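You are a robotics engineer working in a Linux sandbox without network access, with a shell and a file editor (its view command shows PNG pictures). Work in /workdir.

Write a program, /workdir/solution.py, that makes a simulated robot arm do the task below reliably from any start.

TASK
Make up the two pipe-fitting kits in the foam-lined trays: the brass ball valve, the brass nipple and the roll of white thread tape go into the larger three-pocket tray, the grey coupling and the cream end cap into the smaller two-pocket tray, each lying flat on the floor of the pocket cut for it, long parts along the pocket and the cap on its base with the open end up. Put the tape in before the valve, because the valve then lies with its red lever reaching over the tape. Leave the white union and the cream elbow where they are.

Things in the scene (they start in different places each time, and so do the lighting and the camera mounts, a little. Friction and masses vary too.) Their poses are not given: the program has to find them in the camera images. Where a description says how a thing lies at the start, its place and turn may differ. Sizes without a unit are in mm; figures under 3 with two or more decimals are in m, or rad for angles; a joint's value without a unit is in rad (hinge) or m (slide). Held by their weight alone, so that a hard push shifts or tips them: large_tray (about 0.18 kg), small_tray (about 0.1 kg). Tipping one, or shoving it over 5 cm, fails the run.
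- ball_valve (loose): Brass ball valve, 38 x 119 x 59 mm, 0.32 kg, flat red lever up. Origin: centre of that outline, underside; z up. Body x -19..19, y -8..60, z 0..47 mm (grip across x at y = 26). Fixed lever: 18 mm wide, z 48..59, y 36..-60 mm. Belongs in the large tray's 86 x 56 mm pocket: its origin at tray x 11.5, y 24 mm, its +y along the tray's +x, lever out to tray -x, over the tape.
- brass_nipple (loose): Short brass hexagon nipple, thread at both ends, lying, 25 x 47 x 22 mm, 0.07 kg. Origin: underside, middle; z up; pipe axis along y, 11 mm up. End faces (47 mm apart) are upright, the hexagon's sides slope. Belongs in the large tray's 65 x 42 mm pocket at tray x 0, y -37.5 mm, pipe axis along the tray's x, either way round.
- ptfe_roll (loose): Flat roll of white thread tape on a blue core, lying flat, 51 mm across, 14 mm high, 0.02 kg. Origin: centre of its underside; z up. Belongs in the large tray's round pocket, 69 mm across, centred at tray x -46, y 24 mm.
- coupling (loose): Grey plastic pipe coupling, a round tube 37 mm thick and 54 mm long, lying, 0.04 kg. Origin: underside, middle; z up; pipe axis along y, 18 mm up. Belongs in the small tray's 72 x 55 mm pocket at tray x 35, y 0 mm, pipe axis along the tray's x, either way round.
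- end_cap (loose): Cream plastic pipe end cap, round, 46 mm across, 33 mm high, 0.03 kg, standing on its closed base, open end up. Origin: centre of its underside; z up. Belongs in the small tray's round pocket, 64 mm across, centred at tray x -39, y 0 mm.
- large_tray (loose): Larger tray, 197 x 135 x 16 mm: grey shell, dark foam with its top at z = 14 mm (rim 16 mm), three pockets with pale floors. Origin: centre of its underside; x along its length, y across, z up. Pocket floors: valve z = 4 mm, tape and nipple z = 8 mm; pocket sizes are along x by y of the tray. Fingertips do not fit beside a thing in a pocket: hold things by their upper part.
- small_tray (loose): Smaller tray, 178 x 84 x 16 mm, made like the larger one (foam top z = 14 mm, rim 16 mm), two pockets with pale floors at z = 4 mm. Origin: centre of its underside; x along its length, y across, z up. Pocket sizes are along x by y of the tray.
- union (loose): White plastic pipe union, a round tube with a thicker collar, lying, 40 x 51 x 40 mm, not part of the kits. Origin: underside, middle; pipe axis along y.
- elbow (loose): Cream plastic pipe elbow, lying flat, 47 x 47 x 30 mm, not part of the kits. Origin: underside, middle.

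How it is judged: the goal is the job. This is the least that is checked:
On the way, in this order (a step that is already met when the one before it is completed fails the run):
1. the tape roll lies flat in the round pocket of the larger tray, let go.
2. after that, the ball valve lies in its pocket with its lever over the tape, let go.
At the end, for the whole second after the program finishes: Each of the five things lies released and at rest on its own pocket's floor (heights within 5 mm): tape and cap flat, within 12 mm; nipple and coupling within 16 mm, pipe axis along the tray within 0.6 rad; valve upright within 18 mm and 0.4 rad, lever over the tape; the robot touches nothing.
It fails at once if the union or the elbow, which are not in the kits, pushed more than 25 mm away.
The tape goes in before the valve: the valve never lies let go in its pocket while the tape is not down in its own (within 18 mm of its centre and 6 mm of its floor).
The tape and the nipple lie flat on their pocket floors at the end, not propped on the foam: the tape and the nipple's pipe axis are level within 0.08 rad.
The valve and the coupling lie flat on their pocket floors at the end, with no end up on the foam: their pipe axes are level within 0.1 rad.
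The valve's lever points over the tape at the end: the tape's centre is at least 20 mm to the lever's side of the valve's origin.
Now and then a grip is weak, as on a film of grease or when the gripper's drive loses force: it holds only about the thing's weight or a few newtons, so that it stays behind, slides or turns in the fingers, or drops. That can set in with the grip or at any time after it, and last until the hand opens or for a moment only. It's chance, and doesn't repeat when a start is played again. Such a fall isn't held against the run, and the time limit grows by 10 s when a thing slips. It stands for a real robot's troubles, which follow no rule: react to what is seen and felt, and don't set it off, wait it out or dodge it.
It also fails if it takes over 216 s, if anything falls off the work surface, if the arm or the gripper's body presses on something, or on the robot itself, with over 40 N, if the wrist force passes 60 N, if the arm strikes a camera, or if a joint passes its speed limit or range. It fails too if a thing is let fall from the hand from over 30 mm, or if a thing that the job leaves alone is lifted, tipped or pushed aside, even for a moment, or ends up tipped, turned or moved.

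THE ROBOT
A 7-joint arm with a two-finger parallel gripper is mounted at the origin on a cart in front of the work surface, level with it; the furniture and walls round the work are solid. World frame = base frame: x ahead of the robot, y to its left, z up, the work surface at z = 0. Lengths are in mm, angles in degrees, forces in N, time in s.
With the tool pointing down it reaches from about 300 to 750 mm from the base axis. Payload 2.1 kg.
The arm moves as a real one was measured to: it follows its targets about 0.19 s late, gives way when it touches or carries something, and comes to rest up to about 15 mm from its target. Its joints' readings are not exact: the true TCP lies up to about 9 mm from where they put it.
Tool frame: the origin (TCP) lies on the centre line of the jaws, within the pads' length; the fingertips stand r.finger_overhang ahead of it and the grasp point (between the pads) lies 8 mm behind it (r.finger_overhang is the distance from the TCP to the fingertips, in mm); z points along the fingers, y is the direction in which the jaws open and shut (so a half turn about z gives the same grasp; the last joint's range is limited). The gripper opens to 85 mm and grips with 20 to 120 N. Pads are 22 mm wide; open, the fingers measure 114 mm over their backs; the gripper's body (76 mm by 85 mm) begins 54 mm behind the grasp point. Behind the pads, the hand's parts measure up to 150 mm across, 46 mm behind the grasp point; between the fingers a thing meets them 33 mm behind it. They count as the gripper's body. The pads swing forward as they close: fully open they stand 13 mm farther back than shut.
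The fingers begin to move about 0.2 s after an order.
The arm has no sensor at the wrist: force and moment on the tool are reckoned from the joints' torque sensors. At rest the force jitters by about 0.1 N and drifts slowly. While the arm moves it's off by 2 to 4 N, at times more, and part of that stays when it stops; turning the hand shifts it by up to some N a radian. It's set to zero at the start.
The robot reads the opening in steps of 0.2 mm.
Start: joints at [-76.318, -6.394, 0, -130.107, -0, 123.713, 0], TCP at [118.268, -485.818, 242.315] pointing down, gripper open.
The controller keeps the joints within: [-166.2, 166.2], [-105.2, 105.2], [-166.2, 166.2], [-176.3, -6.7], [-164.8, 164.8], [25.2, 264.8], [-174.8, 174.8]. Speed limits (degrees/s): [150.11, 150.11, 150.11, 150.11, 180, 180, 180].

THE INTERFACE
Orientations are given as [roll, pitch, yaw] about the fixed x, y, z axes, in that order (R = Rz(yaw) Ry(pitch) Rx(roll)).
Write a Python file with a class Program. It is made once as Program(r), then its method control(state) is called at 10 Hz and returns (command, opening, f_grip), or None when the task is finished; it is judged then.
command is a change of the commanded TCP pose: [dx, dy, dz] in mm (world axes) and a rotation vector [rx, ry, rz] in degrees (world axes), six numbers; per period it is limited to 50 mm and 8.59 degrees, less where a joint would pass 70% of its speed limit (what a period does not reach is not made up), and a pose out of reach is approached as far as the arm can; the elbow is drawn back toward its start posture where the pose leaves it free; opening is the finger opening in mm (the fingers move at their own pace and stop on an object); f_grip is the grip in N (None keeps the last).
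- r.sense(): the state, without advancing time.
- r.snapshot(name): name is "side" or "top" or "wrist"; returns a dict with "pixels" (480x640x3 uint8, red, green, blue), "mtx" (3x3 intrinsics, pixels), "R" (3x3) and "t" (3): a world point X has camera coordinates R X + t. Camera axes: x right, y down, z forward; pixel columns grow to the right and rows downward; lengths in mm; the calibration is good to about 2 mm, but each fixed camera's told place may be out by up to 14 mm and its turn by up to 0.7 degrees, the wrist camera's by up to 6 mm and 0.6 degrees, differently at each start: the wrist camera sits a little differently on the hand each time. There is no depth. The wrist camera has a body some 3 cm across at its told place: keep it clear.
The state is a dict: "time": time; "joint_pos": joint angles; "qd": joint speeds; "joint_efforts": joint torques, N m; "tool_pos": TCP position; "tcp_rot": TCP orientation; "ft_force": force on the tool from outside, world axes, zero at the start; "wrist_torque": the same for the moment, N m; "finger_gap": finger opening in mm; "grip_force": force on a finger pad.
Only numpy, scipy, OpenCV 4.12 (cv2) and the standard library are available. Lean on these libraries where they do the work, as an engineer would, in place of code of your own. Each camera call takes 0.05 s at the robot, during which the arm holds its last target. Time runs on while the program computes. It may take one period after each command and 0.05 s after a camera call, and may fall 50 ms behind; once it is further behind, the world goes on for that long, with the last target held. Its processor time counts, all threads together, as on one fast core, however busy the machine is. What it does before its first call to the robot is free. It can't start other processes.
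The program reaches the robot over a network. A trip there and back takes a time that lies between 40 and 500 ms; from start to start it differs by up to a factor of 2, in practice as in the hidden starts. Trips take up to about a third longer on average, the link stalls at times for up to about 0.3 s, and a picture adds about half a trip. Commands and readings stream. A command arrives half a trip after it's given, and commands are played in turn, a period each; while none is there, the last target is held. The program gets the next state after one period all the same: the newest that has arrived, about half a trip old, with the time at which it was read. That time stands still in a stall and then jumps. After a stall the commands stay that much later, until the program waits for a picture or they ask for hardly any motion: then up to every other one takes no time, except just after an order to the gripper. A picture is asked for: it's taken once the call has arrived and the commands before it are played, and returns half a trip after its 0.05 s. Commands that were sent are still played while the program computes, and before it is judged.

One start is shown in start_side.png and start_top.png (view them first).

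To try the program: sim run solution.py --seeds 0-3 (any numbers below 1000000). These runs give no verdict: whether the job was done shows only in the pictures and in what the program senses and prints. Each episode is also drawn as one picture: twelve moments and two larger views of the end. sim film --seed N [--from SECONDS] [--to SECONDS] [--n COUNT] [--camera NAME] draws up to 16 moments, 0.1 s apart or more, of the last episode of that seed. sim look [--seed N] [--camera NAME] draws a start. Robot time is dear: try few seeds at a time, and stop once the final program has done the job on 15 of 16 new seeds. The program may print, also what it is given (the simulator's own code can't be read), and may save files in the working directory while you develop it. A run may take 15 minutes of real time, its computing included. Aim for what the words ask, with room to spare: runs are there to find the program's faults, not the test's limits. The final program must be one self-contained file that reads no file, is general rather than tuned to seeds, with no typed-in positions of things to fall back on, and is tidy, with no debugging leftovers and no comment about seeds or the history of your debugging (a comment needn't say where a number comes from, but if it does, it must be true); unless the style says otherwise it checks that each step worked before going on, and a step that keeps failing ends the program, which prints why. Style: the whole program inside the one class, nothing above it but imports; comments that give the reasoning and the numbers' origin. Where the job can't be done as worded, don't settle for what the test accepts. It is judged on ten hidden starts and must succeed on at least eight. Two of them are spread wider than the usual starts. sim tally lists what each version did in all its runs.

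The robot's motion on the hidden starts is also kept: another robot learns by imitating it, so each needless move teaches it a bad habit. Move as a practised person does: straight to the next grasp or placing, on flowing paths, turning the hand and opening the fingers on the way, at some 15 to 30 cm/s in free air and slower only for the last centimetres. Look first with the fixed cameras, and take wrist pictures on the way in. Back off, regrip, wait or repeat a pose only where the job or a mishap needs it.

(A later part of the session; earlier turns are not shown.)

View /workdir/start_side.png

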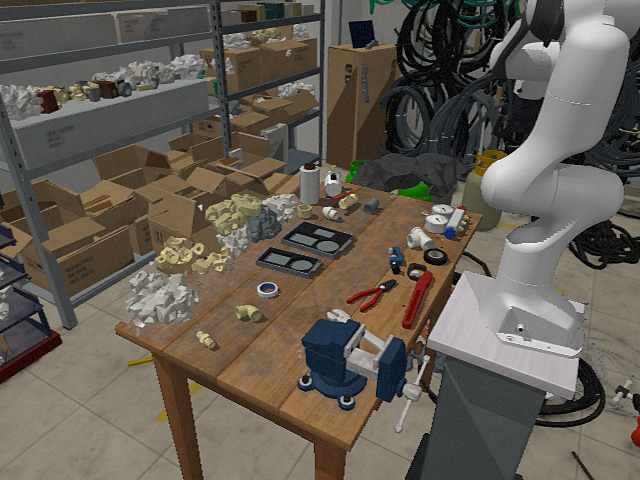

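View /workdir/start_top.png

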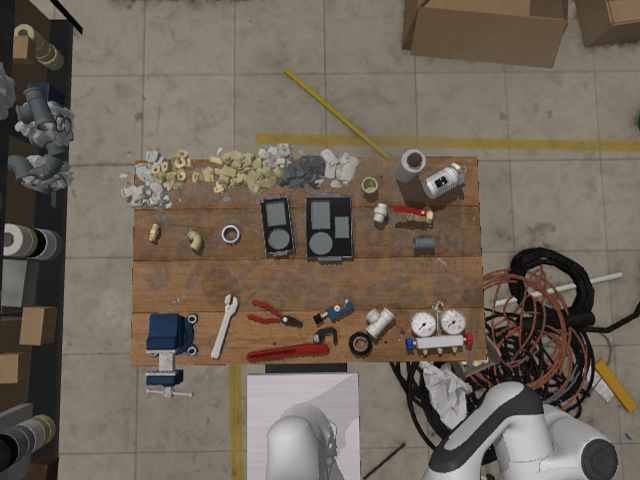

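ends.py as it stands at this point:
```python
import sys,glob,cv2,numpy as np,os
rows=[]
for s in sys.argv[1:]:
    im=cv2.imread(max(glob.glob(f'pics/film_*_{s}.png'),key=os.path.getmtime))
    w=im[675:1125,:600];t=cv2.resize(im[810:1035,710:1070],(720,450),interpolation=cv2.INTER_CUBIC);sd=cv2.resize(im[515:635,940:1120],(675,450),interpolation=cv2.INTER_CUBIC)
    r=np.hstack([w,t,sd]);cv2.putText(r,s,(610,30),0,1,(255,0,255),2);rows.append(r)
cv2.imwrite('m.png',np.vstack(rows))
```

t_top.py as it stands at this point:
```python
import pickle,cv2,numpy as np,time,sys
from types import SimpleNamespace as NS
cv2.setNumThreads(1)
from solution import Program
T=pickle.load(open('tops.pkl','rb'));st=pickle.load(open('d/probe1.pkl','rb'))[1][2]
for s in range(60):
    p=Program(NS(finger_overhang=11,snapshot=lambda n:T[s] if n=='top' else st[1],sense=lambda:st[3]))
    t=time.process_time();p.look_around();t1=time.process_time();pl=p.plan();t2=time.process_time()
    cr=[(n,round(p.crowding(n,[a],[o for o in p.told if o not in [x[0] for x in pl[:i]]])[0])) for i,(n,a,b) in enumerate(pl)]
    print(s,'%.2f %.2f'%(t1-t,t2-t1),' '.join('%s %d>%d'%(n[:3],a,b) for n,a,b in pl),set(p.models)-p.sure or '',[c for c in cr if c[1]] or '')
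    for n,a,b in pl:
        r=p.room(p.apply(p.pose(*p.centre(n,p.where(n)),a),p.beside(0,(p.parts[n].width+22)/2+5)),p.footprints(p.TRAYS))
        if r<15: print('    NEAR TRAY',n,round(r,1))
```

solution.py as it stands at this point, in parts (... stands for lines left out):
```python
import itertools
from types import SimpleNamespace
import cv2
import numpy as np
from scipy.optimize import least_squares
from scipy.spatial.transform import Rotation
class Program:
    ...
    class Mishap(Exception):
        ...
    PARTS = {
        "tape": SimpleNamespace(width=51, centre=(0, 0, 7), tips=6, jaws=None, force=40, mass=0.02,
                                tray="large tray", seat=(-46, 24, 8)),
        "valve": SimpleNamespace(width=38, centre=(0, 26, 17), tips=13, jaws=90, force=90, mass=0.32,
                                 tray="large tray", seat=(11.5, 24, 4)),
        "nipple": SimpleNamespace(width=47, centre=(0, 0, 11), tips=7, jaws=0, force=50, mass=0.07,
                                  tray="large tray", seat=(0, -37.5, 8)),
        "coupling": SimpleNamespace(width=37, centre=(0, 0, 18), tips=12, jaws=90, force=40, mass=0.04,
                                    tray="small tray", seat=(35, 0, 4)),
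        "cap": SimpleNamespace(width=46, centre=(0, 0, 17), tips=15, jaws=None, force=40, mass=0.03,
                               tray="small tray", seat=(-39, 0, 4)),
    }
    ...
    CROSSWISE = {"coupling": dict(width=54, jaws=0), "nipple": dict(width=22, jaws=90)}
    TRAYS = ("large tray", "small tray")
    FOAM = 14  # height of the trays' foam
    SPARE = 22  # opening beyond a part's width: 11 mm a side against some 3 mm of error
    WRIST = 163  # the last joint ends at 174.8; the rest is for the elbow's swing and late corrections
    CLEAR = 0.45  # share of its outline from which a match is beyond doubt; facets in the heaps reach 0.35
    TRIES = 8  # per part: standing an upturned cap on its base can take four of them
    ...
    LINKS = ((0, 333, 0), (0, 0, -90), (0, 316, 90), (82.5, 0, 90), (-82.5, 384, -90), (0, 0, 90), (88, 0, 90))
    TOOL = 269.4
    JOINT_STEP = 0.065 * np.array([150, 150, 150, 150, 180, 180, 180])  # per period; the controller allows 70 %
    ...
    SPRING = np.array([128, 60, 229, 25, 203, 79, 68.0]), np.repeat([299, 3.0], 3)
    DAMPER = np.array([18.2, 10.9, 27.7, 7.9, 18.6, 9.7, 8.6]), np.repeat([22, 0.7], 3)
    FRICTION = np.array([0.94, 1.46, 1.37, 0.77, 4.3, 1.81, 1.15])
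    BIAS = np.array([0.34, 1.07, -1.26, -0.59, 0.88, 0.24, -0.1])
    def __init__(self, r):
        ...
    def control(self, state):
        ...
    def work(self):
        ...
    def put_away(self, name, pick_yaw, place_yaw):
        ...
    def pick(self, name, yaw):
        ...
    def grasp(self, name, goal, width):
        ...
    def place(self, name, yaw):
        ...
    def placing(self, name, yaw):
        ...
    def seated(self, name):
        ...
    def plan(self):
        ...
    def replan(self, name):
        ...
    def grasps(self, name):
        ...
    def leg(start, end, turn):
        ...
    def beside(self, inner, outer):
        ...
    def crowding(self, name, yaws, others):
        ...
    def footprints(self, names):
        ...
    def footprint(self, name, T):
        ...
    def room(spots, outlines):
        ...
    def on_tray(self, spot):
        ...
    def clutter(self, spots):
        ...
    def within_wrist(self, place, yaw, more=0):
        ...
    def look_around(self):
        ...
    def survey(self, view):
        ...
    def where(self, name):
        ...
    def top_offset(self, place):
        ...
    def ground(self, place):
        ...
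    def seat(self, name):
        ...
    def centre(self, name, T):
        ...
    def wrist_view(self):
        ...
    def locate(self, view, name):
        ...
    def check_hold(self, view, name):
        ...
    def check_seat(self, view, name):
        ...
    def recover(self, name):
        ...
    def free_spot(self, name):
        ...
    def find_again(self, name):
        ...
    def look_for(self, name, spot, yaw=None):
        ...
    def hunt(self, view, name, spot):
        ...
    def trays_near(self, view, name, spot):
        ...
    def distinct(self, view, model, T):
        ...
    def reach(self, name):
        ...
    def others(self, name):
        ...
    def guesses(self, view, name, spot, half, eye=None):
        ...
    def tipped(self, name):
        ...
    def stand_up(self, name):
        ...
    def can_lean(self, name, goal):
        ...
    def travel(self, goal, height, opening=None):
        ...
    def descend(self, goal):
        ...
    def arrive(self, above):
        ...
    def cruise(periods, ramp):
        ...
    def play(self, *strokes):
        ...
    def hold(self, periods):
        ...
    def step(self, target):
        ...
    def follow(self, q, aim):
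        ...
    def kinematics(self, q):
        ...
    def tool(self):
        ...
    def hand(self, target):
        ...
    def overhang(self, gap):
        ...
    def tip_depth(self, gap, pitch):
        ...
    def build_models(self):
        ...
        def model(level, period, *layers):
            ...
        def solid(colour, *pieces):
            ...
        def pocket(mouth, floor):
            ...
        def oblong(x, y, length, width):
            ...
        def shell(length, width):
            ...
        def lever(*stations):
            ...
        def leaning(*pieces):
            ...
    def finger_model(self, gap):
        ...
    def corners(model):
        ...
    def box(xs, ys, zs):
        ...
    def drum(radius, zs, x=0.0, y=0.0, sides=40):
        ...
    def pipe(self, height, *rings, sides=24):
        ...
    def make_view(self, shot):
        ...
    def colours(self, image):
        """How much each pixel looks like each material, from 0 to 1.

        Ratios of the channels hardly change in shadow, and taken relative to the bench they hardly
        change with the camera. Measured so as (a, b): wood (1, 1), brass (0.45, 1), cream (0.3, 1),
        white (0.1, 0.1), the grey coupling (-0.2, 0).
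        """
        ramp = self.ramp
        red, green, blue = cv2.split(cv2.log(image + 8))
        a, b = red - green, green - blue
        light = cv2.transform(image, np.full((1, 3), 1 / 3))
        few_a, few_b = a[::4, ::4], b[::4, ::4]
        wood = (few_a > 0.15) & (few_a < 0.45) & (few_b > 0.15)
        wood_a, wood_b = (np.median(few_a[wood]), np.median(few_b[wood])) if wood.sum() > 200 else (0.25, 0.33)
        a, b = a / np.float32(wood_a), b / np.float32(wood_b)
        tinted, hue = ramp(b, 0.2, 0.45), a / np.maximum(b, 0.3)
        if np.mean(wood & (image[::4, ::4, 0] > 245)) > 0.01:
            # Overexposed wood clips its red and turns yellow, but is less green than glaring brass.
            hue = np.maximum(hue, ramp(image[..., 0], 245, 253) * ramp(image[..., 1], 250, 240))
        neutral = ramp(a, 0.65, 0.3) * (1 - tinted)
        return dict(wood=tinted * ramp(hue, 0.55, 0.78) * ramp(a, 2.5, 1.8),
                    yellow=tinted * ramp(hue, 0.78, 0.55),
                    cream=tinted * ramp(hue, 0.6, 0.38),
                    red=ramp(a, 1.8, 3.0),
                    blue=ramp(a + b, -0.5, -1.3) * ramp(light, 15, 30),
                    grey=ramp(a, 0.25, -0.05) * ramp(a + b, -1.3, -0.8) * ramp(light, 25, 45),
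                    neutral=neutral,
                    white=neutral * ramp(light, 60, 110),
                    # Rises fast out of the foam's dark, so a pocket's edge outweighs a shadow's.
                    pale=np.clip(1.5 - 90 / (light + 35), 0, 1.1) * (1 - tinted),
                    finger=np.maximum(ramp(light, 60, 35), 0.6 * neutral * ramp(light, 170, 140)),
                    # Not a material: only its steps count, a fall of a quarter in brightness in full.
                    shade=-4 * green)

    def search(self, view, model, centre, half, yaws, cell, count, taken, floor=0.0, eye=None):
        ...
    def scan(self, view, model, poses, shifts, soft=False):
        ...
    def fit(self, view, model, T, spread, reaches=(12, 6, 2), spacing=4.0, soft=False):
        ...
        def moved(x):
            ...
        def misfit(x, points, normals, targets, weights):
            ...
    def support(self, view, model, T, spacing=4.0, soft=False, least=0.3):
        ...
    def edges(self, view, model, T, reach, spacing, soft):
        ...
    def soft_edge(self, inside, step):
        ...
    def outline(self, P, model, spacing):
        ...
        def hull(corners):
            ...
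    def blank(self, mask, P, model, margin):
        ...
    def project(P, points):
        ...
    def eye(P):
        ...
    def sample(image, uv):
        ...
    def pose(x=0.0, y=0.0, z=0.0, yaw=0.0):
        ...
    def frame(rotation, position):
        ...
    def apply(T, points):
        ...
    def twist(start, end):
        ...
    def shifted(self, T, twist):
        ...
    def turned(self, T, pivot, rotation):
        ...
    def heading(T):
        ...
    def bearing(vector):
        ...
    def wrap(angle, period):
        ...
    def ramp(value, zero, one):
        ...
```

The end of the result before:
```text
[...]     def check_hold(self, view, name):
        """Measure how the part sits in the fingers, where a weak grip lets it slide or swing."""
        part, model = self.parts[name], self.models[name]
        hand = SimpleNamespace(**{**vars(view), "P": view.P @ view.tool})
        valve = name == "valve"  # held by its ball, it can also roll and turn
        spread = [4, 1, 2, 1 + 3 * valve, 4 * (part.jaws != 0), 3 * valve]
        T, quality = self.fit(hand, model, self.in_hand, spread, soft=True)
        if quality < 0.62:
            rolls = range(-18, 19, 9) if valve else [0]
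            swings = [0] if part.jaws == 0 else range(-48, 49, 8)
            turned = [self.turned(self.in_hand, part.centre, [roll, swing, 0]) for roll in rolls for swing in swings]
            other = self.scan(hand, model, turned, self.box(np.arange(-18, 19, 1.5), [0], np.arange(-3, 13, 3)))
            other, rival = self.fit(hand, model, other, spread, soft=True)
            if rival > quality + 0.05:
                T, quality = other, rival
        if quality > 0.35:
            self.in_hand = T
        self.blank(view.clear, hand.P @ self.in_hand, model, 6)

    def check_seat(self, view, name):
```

```bash
cd /workdir && cat > t_k.py <<'E'
import pickle,numpy as np,glob,os,time
from solution import Program
np.set_printoptions(precision=1,suppress=True,linewidth=220)
for f in sorted(glob.glob('d/run*.pkl'),key=os.path.getmtime)[-16:]:
  p=Program(type('R',(),dict(finger_overhang=11)));d=pickle.load(open(f,'rb'))
  for w,n,j,P,T,q,T0 in d.get('notes',[]):
    if w=='hold' and n in('coupling','nipple','tape'):
        v=p.make_view(d['shots'][j][1]);v.P=P;m=p.models[n];part=p.parts[n]
        p.blank(v.clear,P,p.finger_model(d['shots'][j][2]['finger_gap']),2)
        show=lambda r:'%.2f %s %3.0f'%(r[1],p.centre(n,r[0])-p.centre(n,T0),p.twist(T0,r[0])[4])
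        sp=[4,1,2,1,4*(part.jaws!=0),0]
        a=p.fit(v,m,T0,sp,soft=True)
        turned=[p.turned(T0,part.centre,[0,s,0]) for s in ([0] if part.jaws==0 else range(-48,49,8))]
        B=p.box(np.arange(-18,19,1.5),[0],np.arange(-3,13,3))
        b=p.fit(v,m,p.scan(v,m,turned,B),sp,soft=True)
        c=p.fit(v,m,p.scan(v,m,turned,B,True),sp,(6,3,2),soft=True)
        print(f[-9:-4],'%-8s'%n,'|',show(a),'|',show(b),'|',show(c))
E
python3 t_k.py | sort -k2,2 -s
```

```text
99760 coupling | 0.67 [-1.5  0.1  0.1]  -1 | 0.67 [-1.6  0.1  0. ]  -1 | 0.67 [-1.6  0.1  0. ]  -1
99790 coupling | 0.68 [-1.9 -0.1  1.2]  -2 | 0.69 [-2.3 -0.1  0.7]  -2 | 0.69 [-2.2 -0.1  0.7]  -2
09899 coupling | 0.72 [-1.1  0.1  0.2]   1 | 0.73 [-1.2  0.1  0.1]   1 | 0.72 [-1.2  0.1  0.1]   1
10106 coupling | 0.73 [ 1.1 -0.1  0.4]  -2 | 0.74 [ 1.  -0.1  0.4]  -2 | 0.73 [ 1.  -0.1  0.4]  -2
10285 coupling | 0.79 [-1.3 -0.   0.1]  -0 | 0.79 [-1.4 -0.   0.1]  -0 | 0.79 [-1.3 -0.   0.1]  -0
10804 coupling | 0.68 [2.5 0.  0.5]  -2 | 0.70 [2.4 0.  0.5]  -1 | 0.70 [2.4 0.  0.5]  -1
13245 coupling | 0.77 [-2.9  0.2  0.7]   0 | 0.77 [-3.   0.2  0.6]   0 | 0.77 [-3.   0.2  0.6]   0
18400 coupling | 0.23 [ 3.6 -1.7 10.3]  -7 | 0.33 [-18.   -0.7  -3.9]   7 | 0.42 [-17.8  -1.1  -2.2]   6
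18400 coupling | 0.64 [-3.1 -0.3 -0.5]   1 | 0.62 [-3.2 -0.2 -0.8]   1 | 0.63 [-3.2 -0.3 -0.6]   1
22309 coupling | 0.22 [ 3.2 -1.4  3.9]   2 | 0.36 [-17.1  -3.1   6.7]   7 | 0.45 [-17.3  -1.9   0.4]   9
22309 coupling | 0.75 [1.7 0.3 2. ]  -8 | 0.78 [1.5 0.3 1.8]  -8 | 0.77 [1.5 0.2 2.1] -18
24082 coupling | 0.71 [ 2.3 -0.   0.3]  -1 | 0.71 [ 2.3 -0.   0.3]  -2 | 0.71 [ 2.3 -0.   0.3]  -2
30162 coupling | 0.76 [-1.5  0.2  0.3]   2 | 0.75 [-1.6  0.2  0.2]   2 | 0.74 [-1.6  0.2  0.1]   2
36430 coupling | 0.74 [-1.6 -0.   2.7]  -1 | 0.73 [-1.5 -0.   2.9]  -0 | 0.75 [-1.6 -0.   2.7]  -1
36458 coupling | 0.75 [-1.4  0.2  0.3]   2 | 0.75 [-1.5  0.2  0.1]   2 | 0.75 [-1.5  0.2  0.1]   2
43639 coupling | 0.67 [-0.9  0.1  0.3]  -0 | 0.65 [-0.9  0.   0.2]  -1 | 0.67 [-0.9  0.1  0.3]  -0
99760 nipple   | 0.82 [ 1.4 -0.6 -0.5]   0 | 0.82 [ 1.4 -0.6 -0.5]   0 | 0.82 [ 1.4 -0.5 -0.6]   0
99790 nipple   | 0.75 [-3.   0.7 -1.4]   0 | 0.76 [-3.1  0.8 -1.7]   0 | 0.76 [-3.2  0.8 -1.8]   0
09899 nipple   | 0.76 [-1.9 -0.2  1. ]   0 | 0.76 [-1.9 -0.3  0.9]  -0 | 0.75 [-1.9 -0.2  1. ]   0
10106 nipple   | 0.78 [-2.5  0.6  0.2]  -0 | 0.78 [-2.4  0.6  0.3]  -0 | 0.77 [-2.4  0.5  0.4]  -0
10285 nipple   | 0.71 [-1.1 -0.3 -0.3]  -0 | 0.70 [-1.2 -0.2 -0.5]  -0 | 0.69 [-1.3 -0.3 -0.7]   0
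13245 nipple   | 0.03 [-2.  -3.   0.5]  -0 | 0.65 [-5.5  6.  48.9]   0 | 0.21 [-15.4   3.3  20.4]  -0
18400 nipple   | 0.44 [ 0.9 -0.9 -0.9]   0 | 0.45 [ 1.  -1.  -0.6]   0 | 0.47 [ 1.2 -1.1  0. ]   0
22309 nipple   | 0.52 [-0.9 -0.8 -0.2]  -0 | 0.51 [-0.9 -0.7 -0.4]  -0 | 0.50 [-1.1 -0.7 -0.7]  -0
24082 nipple   | 0.63 [ 0.7 -0.8 -2. ]   0 | 0.63 [ 0.6 -0.8 -2.1]   0 | 0.63 [ 0.7 -0.9 -2. ]  -0
36430 nipple   | 0.76 [-1.5  0.8  0.6]  -0 | 0.75 [-1.4  0.7  0.8]   0 | 0.75 [-1.4  0.6  0.9]   0
36458 nipple   | 0.83 [-2.   0.5  0.8]   0 | 0.83 [-2.   0.5  0.8]  -0 | 0.80 [-1.9  0.4  1.1]  -0
43639 nipple   | 0.71 [-0.6  0.3  1.6]  -0 | 0.70 [-0.6  0.3  1.6]  -0 | 0.69 [-0.5  0.3  1.9]   0
99760 tape     | 0.80 [-0.8 -0.   0.6]   1 | 0.80 [-0.8 -0.   0.6]   1 | 0.80 [-0.8 -0.   0.6]   1
99790 tape     | 0.76 [-1.2  0.1  3.9]   1 | 0.76 [-1.2  0.1  3.9]   1 | 0.76 [-1.2  0.1  4. ]   1
09899 tape     | 0.78 [-2.3  0.2  0.2]   0 | 0.78 [-2.2  0.2  0.3]   0 | 0.78 [-2.2  0.2  0.3]   0
10106 tape     | 0.76 [-2.5  0.   0.3]   1 | 0.76 [-2.5  0.   0.3]   1 | 0.76 [-2.5  0.   0.3]   1
10285 tape     | 0.82 [-2.4  0.1 -0.4]  -0 | 0.82 [-2.4  0.1 -0.4]  -0 | 0.82 [-2.3  0.1 -0.3]  -0
10804 tape     | 0.80 [1.1 0.  0.4]  -1 | 0.80 [1.1 0.  0.5]  -1 | 0.80 [1.1 0.  0.5]  -1
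13245 tape     | 0.08 [ 2.  -0.4  7.1]  15 | 0.73 [ 0.2  1.2 29.2]  -0 | 0.73 [-0.1  1.2 28.5]  -1
13245 tape     | 0.65 [-2.9  0.  -0.4]  -2 | 0.65 [-2.9  0.  -0.4]  -2 | 0.65 [-2.9  0.  -0.4]  -2
18400 tape     | 0.81 [-1.4 -0.1 -0.3]  -1 | 0.81 [-1.4 -0.1 -0.3]  -1 | 0.81 [-1.4 -0.1 -0.3]  -1
22309 tape     | 0.81 [-1.4 -0.  -0.1]  -0 | 0.81 [-1.4 -0.  -0.1]  -0 | 0.82 [-1.4 -0.  -0.1]  -0
24082 tape     | 0.76 [ 0.9 -0.2  0.4]   0 | 0.76 [ 0.9 -0.2  0.4]   0 | 0.77 [ 0.9 -0.2  0.4]   0
36430 tape     | 0.78 [-0.9 -0.   0. ]   0 | 0.78 [-0.9 -0.   0. ]   0 | 0.78 [-0.9 -0.   0. ]   0
36458 tape     | 0.80 [-1.8  0.2  0. ]   0 | 0.80 [-1.8  0.2  0.1]   0 | 0.80 [-1.8  0.2  0.1]   0
43639 tape     | 0.79 [0.1 0.1 0.3]  -0 | 0.79 [0.1 0.1 0.3]  -0 | 0.79 [0.1 0.1 0.3]  -0
```

```bash
cd /workdir && a=$(sim film --seed 206 --from 41.4 --to 44.2 --n 8 --camera wrist | awk '{print $2}'); b=$(sim film --seed 207 --from 35 --to 37.8 --n 8 --camera wrist | awk '{print $2}'); python3 -c "
import cv2,numpy as np
cv2.imwrite('m.png',np.vstack([cv2.imread('$a'),cv2.imread('$b')]))"
```

View /workdir/m.png

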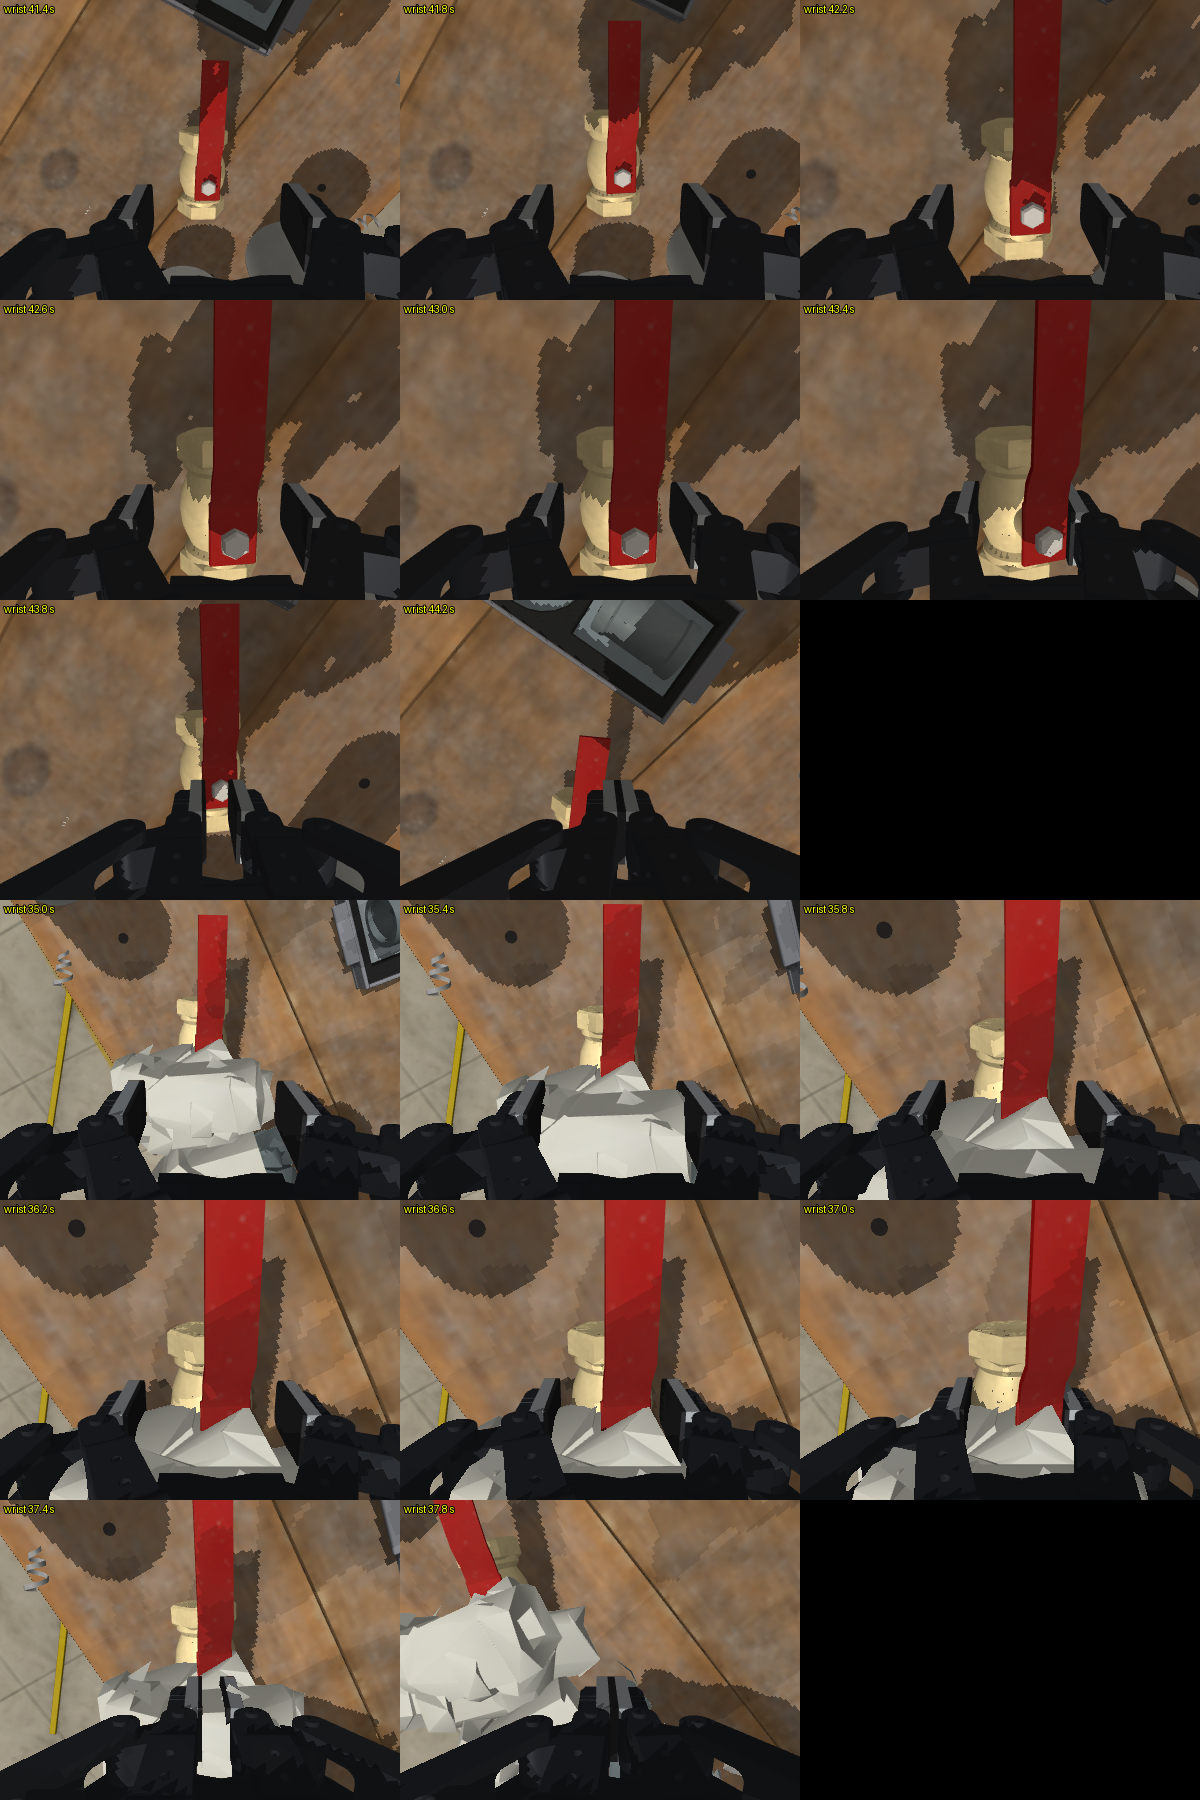

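```bash
cd /workdir && sim run dev.py --seeds 205,206 2>&1 | tee o.txt | grep -v "find\|drawn"; python3 ends.py 205 206
```

View /workdir/m.png

```text
seed 205: ran (52.86 s, 1.08 s of it while the program computed)
  peaks (forces smoothed over 0.04 s; joint_speed as a share of its limit): {'wrist_N': 14.35, 'joint_speed': 0.5}
  printed:
    [('nipple', -94, -99), ('tape', -105, -105), ('coupling', -110, -12), ('cap', 0, 0), ('valve', 38, -9)] unsure set()
    9.3 #3 hold nipple [-0.2  0.5 17.5] d [-0.7  0.5  1.7 -0.6  0.  -0. ] q 0.74
    11.9 #4 seat nipple [563.6  45.7   6.5] d [  -0.5   -0.1   -0.3    2.3   -0.2 -179.7] q 0.80
    19.3 #6 hold tape [-2.2 -0.1 13.6] d [ 0.1 -0.   0.3  1.  -0.5 -0. ] q 0.80
    21.8 #7 seat tape [528.  112.4   6.8] d [-0.7 -1.5  0.2 -0.5 -0.2 98.9] q 0.77
    29.5 #9 hold coupling [-3.   1.3 21.3] d [-1.1  1.5  0.3 -4.5 -0.9 -0. ] q 0.66
    32.0 #10 seat coupling [618.6 -80.9   2.3] d [ 0.1  1.   0.  -1.6  0.1 -0.1] q 0.52
    38.1 #12 hold cap [-1.2  0.3 23.1] d [-0.9  0.3 -0.3 -0.7  0.1  0. ] q 0.77
    40.7 #13 seat cap [546.7 -64.9   2.9] d [  0.6   1.2   0.8  -0.6   0.3 102. ] q 0.74
    48.0 #15 hold valve [-27.5   0.5  24.3] d [ 0.9  0.7  1.9 -0.9 -0.3  0.1] q 0.81
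    50.4 #16 seat valve [585.3 100.9   1.4] d [-0.8 -2.8 -0.8  1.6 -1.6 -0.1] q 0.75
    Both kits are made up.
    d/run2247240.pkl
seed 206: ran (50.04 s, 1.02 s of it while the program computed)
  peaks (forces smoothed over 0.04 s; joint_speed as a share of its limit): {'wrist_N': 13.8, 'joint_speed': 0.41}
  printed:
    [('nipple', -112, -95), ('tape', -15, -15), ('coupling', 72, 11), ('cap', -15, -15), ('valve', -49, -5)] unsure set()
    8.5 #3 hold nipple [-1.  -0.2 13.9] d [-2.1 -0.2 -1.1 -0.  -0.  -0. ] q 0.57
    10.9 #4 seat nipple [455.3 -38.2   6.9] d [  -0.6   -2.3   -0.9    0.2   -3.7 -179.4] q 0.37
    17.9 #6 hold tape [-1.   0.1 13.8] d [-1.7  0.1  0.4 -0.5  1.3 -0. ] q 0.80
    20.1 #7 seat tape [416.5  31.9   6.3] d [ 0.1  2.4 -0.  -1.  -0.3 94.8] q 0.76
    28.1 #9 hold coupling [-0.3  1.3 23.7] d [-0.5  1.2  1.9 -3.9  0.9  0. ] q 0.73
    30.4 #10 seat coupling [ 561.1 -163.9    2.3] d [   1.    -1.7   -0.1    1.    -4.6 -179.7] q 0.46
    36.2 #12 hold cap [-1.3  0.1 23.6] d [-0.7  0.2 -0.3 -0.7  0.3  0. ] q 0.71
    38.6 #13 seat cap [ 487.9 -171.9    3. ] d [ 0.7  1.   0.6 -0.6  0.4 80. ] q 0.74
    45.6 #15 hold valve [-27.    0.2  25.2] d [-1.5  0.7  2.8 -1.3 -0.   0.2] q 0.72
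    47.7 #16 seat valve [472.5  24.2   0.7] d [-1.   0.5 -1.6 -0.4 -0.3  0.1] q 0.73
    Both kits are made up.
    d/run2247288.pkl
2 run
```

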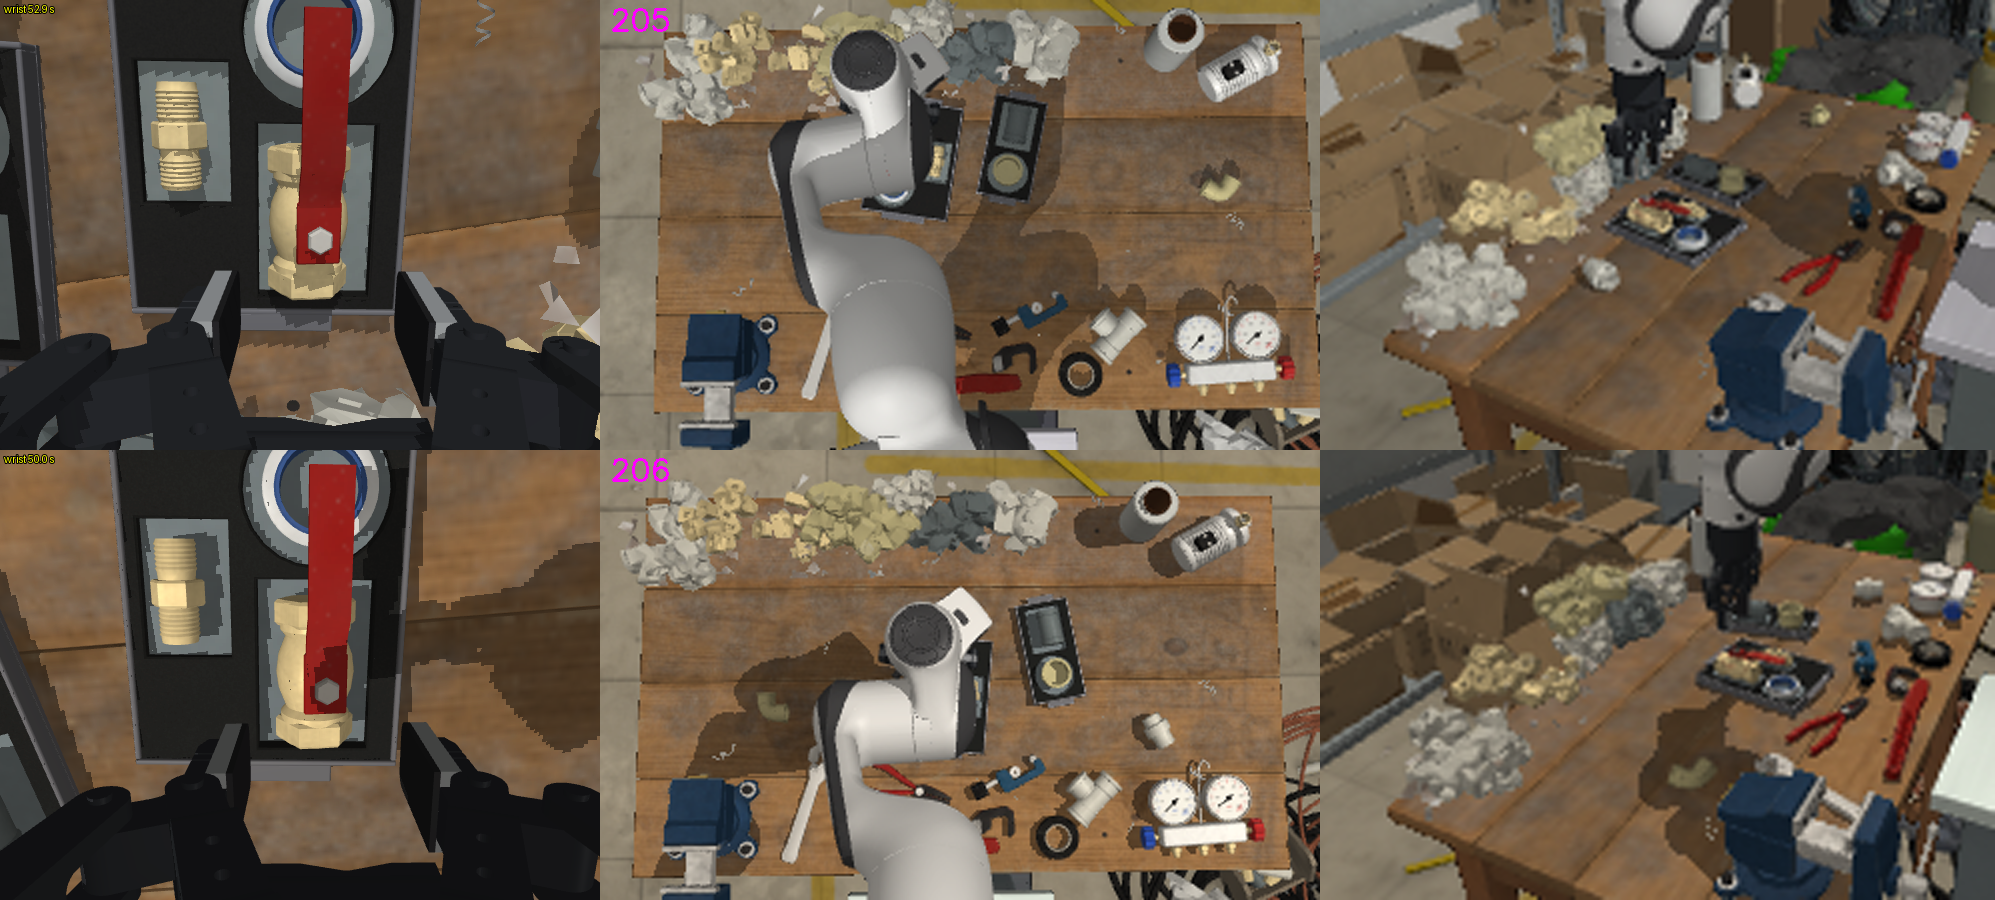

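```bash
cd /workdir && python3 - <<'E'
import pickle,cv2,numpy as np
from solution import Program
p=Program(type('R',(),dict(finger_overhang=11)));rows=[]
for f,js in (('2247288',(3,4)),('2218400',(27,)),('2224082',(20,))):
  d=pickle.load(open(f'd/run{f}.pkl','rb'))
  for w,n,j,P,T,q,T0 in d['notes']:
    if j in js and n=='nipple':
        v=p.make_view(d['shots'][j][1]);im=d['shots'][j][1]['pixels'][...,::-1].copy()
        c=np.int32(p.project(P,p.apply(T,[[0,0,11]]))[0]);print(j,q,im[c[1]-10:c[1]+11:10,c[0]+40][:,::-1].tolist())
        for _,pts,_ in p.outline(P@T,p.models[n],6):
            for u in p.project(P@T,pts): cv2.circle(im,tuple(np.int32(u.round())),1,(0,255,0),-1)
        g=lambda a:cv2.cvtColor(np.uint8(a*255),cv2.COLOR_GRAY2BGR)
        rows.append(np.hstack([cv2.resize(a[c[1]-70:c[1]+70,c[0]-120:c[0]+120],None,fx=2,fy=2) for a in (im,g(v.colour['yellow']),g(v.colour['wood']))]))
cv2.imwrite('m.png',np.vstack(rows))
E
```

View /workdir/m.png

```text
3 0.5719345159782672 [[254, 250, 204], [254, 252, 208], [255, 253, 217]]
4 0.3687286467915824 [[255, 253, 217], [255, 254, 229], [255, 255, 234]]
27 0.4396569976117462 [[228, 209, 144], [236, 220, 150], [239, 224, 155]]
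20 0.5269569275257862 [[251, 243, 189], [254, 252, 217], [255, 254, 229]]
```

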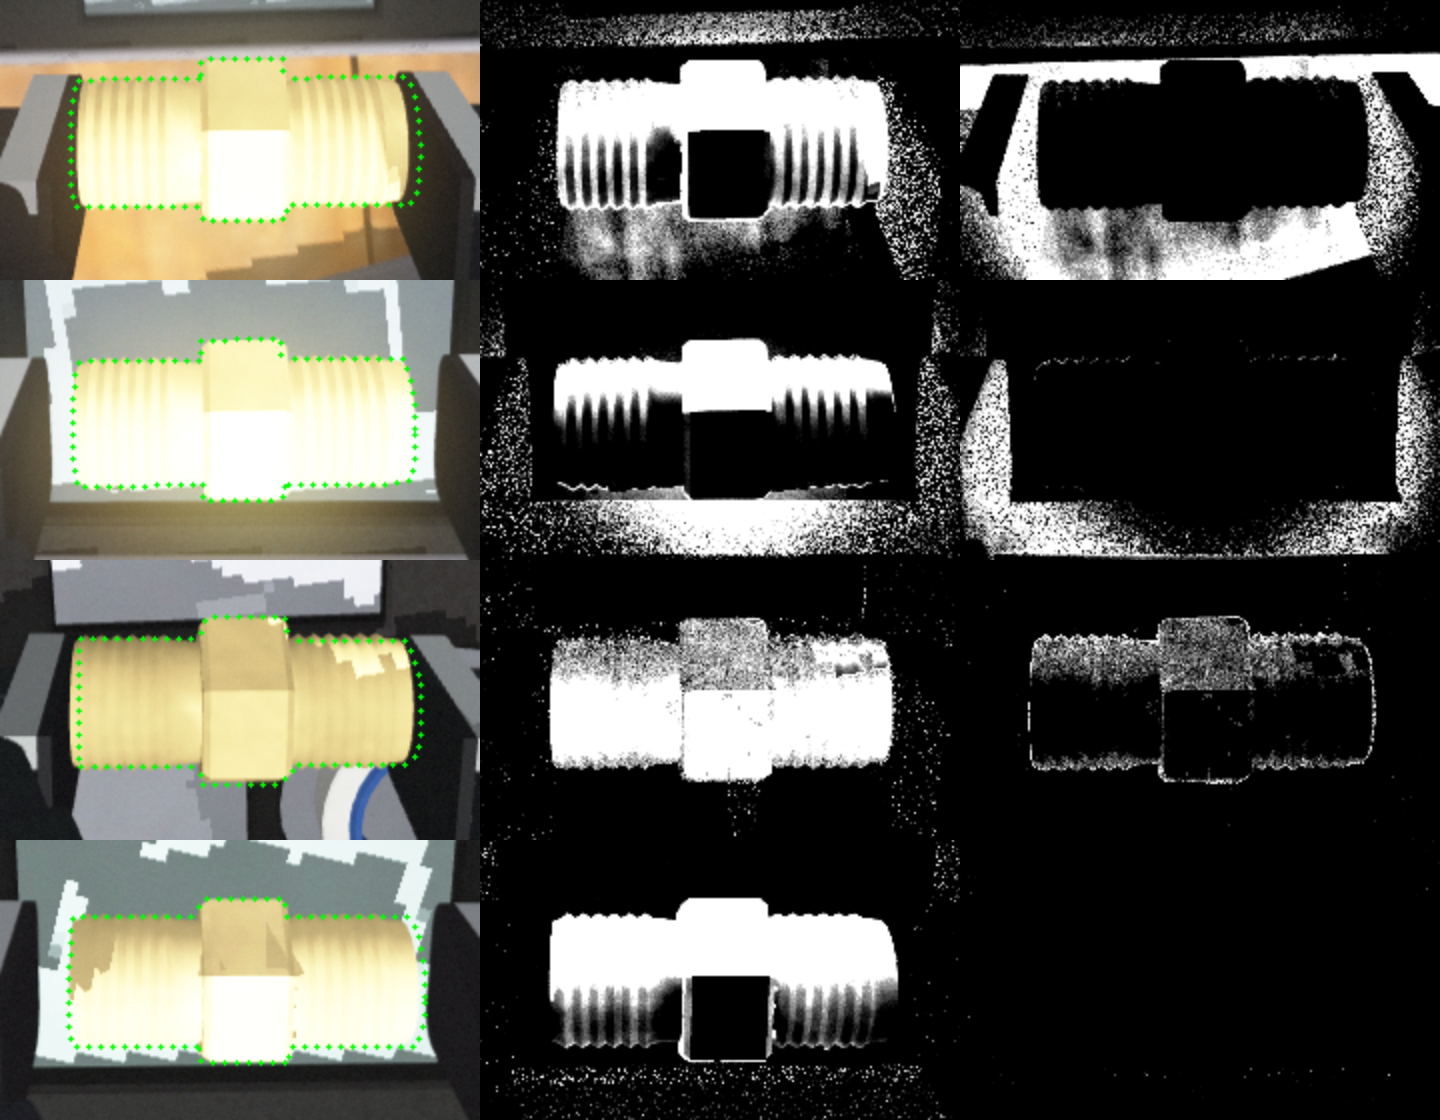

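```bash
cd /workdir && cat > t_all.py <<'E'
import pickle,numpy as np,glob,os,sys
from solution import Program
out=[]
for f in sorted(glob.glob('d/run*.pkl'),key=os.path.getmtime)[-18:]:
  p=Program(type('R',(),dict(finger_overhang=11)));d=pickle.load(open(f,'rb'))
  for w,n,j,P,T,q,T0 in d.get('notes',[]):
    if n in('nipple','cap','valve') and q>.35:
        v=p.make_view(d['shots'][j][1]);v.P=P;p.state=st=d['shots'][j][2]
        p.blank(v.clear,P if w=='hold' else P@p.tool(),p.finger_model(st['finger_gap']),3)
        S,qq=p.fit(v,p.models[n],T,[4,4,2,2,2,3],soft=w in('hold','seat'));out.append((f[-9:-4],j,w,n,qq,p.centre(n,S)))
pickle.dump(out,open(sys.argv[1],'wb'))
E
python3 t_all.py a.pkl; python3 t_top.py | cut -d' ' -f1,4- > top_a.txt
cat > e.py <<'E'
exec(open('ed.py').read())
sub('''        neutral = ramp(a, 0.65, 0.3) * (1 - tinted)
''','''        neutral = ramp(a, 0.65, 0.3) * (1 - tinted)
        # Glare bleaches brass and cream until only the blue channel is left short of full.
        glare = ramp(image[..., 1], 247, 252) * ramp(image[..., 0] - image[..., 2], 4, 12)
''')
sub('''yellow=tinted * ramp(hue, 0.78, 0.55),''','''yellow=np.maximum(tinted * ramp(hue, 0.78, 0.55), glare),''')
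sub('''cream=tinted * ramp(hue, 0.6, 0.38),''','''cream=np.maximum(tinted * ramp(hue, 0.6, 0.38), glare),''')
save()
E
python3 e.py; python3 t_all.py b.pkl; python3 t_top.py | cut -d' ' -f1,4- > top_b.txt; diff top_a.txt top_b.txt; python3 - <<'E'
import pickle,numpy as np
a,b=[pickle.load(open(f,'rb')) for f in('a.pkl','b.pkl')]
print(len(a))
for x,y in zip(a,b):
    if abs(x[4]-y[4])>.02 or np.linalg.norm(x[5]-y[5])>.5: print(x[:4],'%.2f %.2f'%(x[4],y[4]),(y[5]-x[5]).round(1))
E
```

```text
52c52
< 50 cap -15>-15 tap -45>-45 cou -89>1 nip 46>103 val 104>13 {'cap', 'nipple'} 
---
> 50 cap -15>-15 tap -45>-45 cou -89>1 nip 46>103 val 104>13 {'nipple', 'cap'} 
169
('10106', 15, 'seat', 'cap') 0.83 0.85 [-0.  0.  0.]
('10285', 13, 'find', 'valve') 0.85 0.87 [0. 0. 0.]
('10804', 6, 'hold', 'cap') 0.62 0.77 [-0.   0.  -0.1]
('10804', 7, 'seat', 'cap') 0.62 0.67 [ 0. -0.  0.]
('13084', 2, 'find', 'cap') 0.74 0.82 [ 0. -0.  0.]
('13084', 11, 'hunt', 'cap') 0.54 0.95 [ 2.2 -1.8 -0.1]
('13245', 21, 'hunt', 'nipple') 0.85 0.89 [-0.  -0.  -0.3]
('13245', 25, 'hold', 'valve') 0.75 0.79 [-0. -0.  0.]
('13245', 26, 'seat', 'valve') 0.76 0.79 [ 0. -0.  0.]
('18400', 2, 'find', 'cap') 0.75 0.82 [-0. -0.  0.]
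('18400', 26, 'find', 'nipple') 0.80 0.86 [ 0.   0.  -0.2]
('18400', 27, 'hold', 'nipple') 0.54 0.56 [-0.4  0.1 -1. ]
('22309', 2, 'find', 'cap') 0.75 0.82 [0.  0.  0.1]
('22309', 18, 'seat', 'nipple') 0.61 0.67 [-0.  -0.2  0.4]
('24082', 6, 'hold', 'cap') 0.61 0.76 [-0.1  0.  -0.2]
('24082', 7, 'seat', 'cap') 0.63 0.69 [-0.  -0.   0.1]
('24082', 19, 'hold', 'nipple') 0.63 0.72 [ 0.  -0.   0.1]
('24082', 20, 'seat', 'nipple') 0.52 0.68 [ 0.6  0.4 -0.4]
('36458', 16, 'find', 'nipple') 0.85 0.89 [ 0. -0.  0.]
('36458', 18, 'seat', 'nipple') 0.76 0.80 [ 0. -0. -0.]
('43639', 3, 'hold', 'nipple') 0.70 0.77 [-0.6  0.4 -1.6]
('47240', 3, 'hold', 'nipple') 0.71 0.80 [-0.8  0.6 -2.1]
('47240', 4, 'seat', 'nipple') 0.82 0.79 [0. 0. 0.]
('47240', 13, 'seat', 'cap') 0.75 0.80 [-0.  0.  0.]
('47288', 3, 'hold', 'nipple') 0.58 0.65 [-0.2  0.  -0.3]
('47288', 4, 'seat', 'nipple') 0.34 0.58 [ 0.5 -1.1 -2.2]
```

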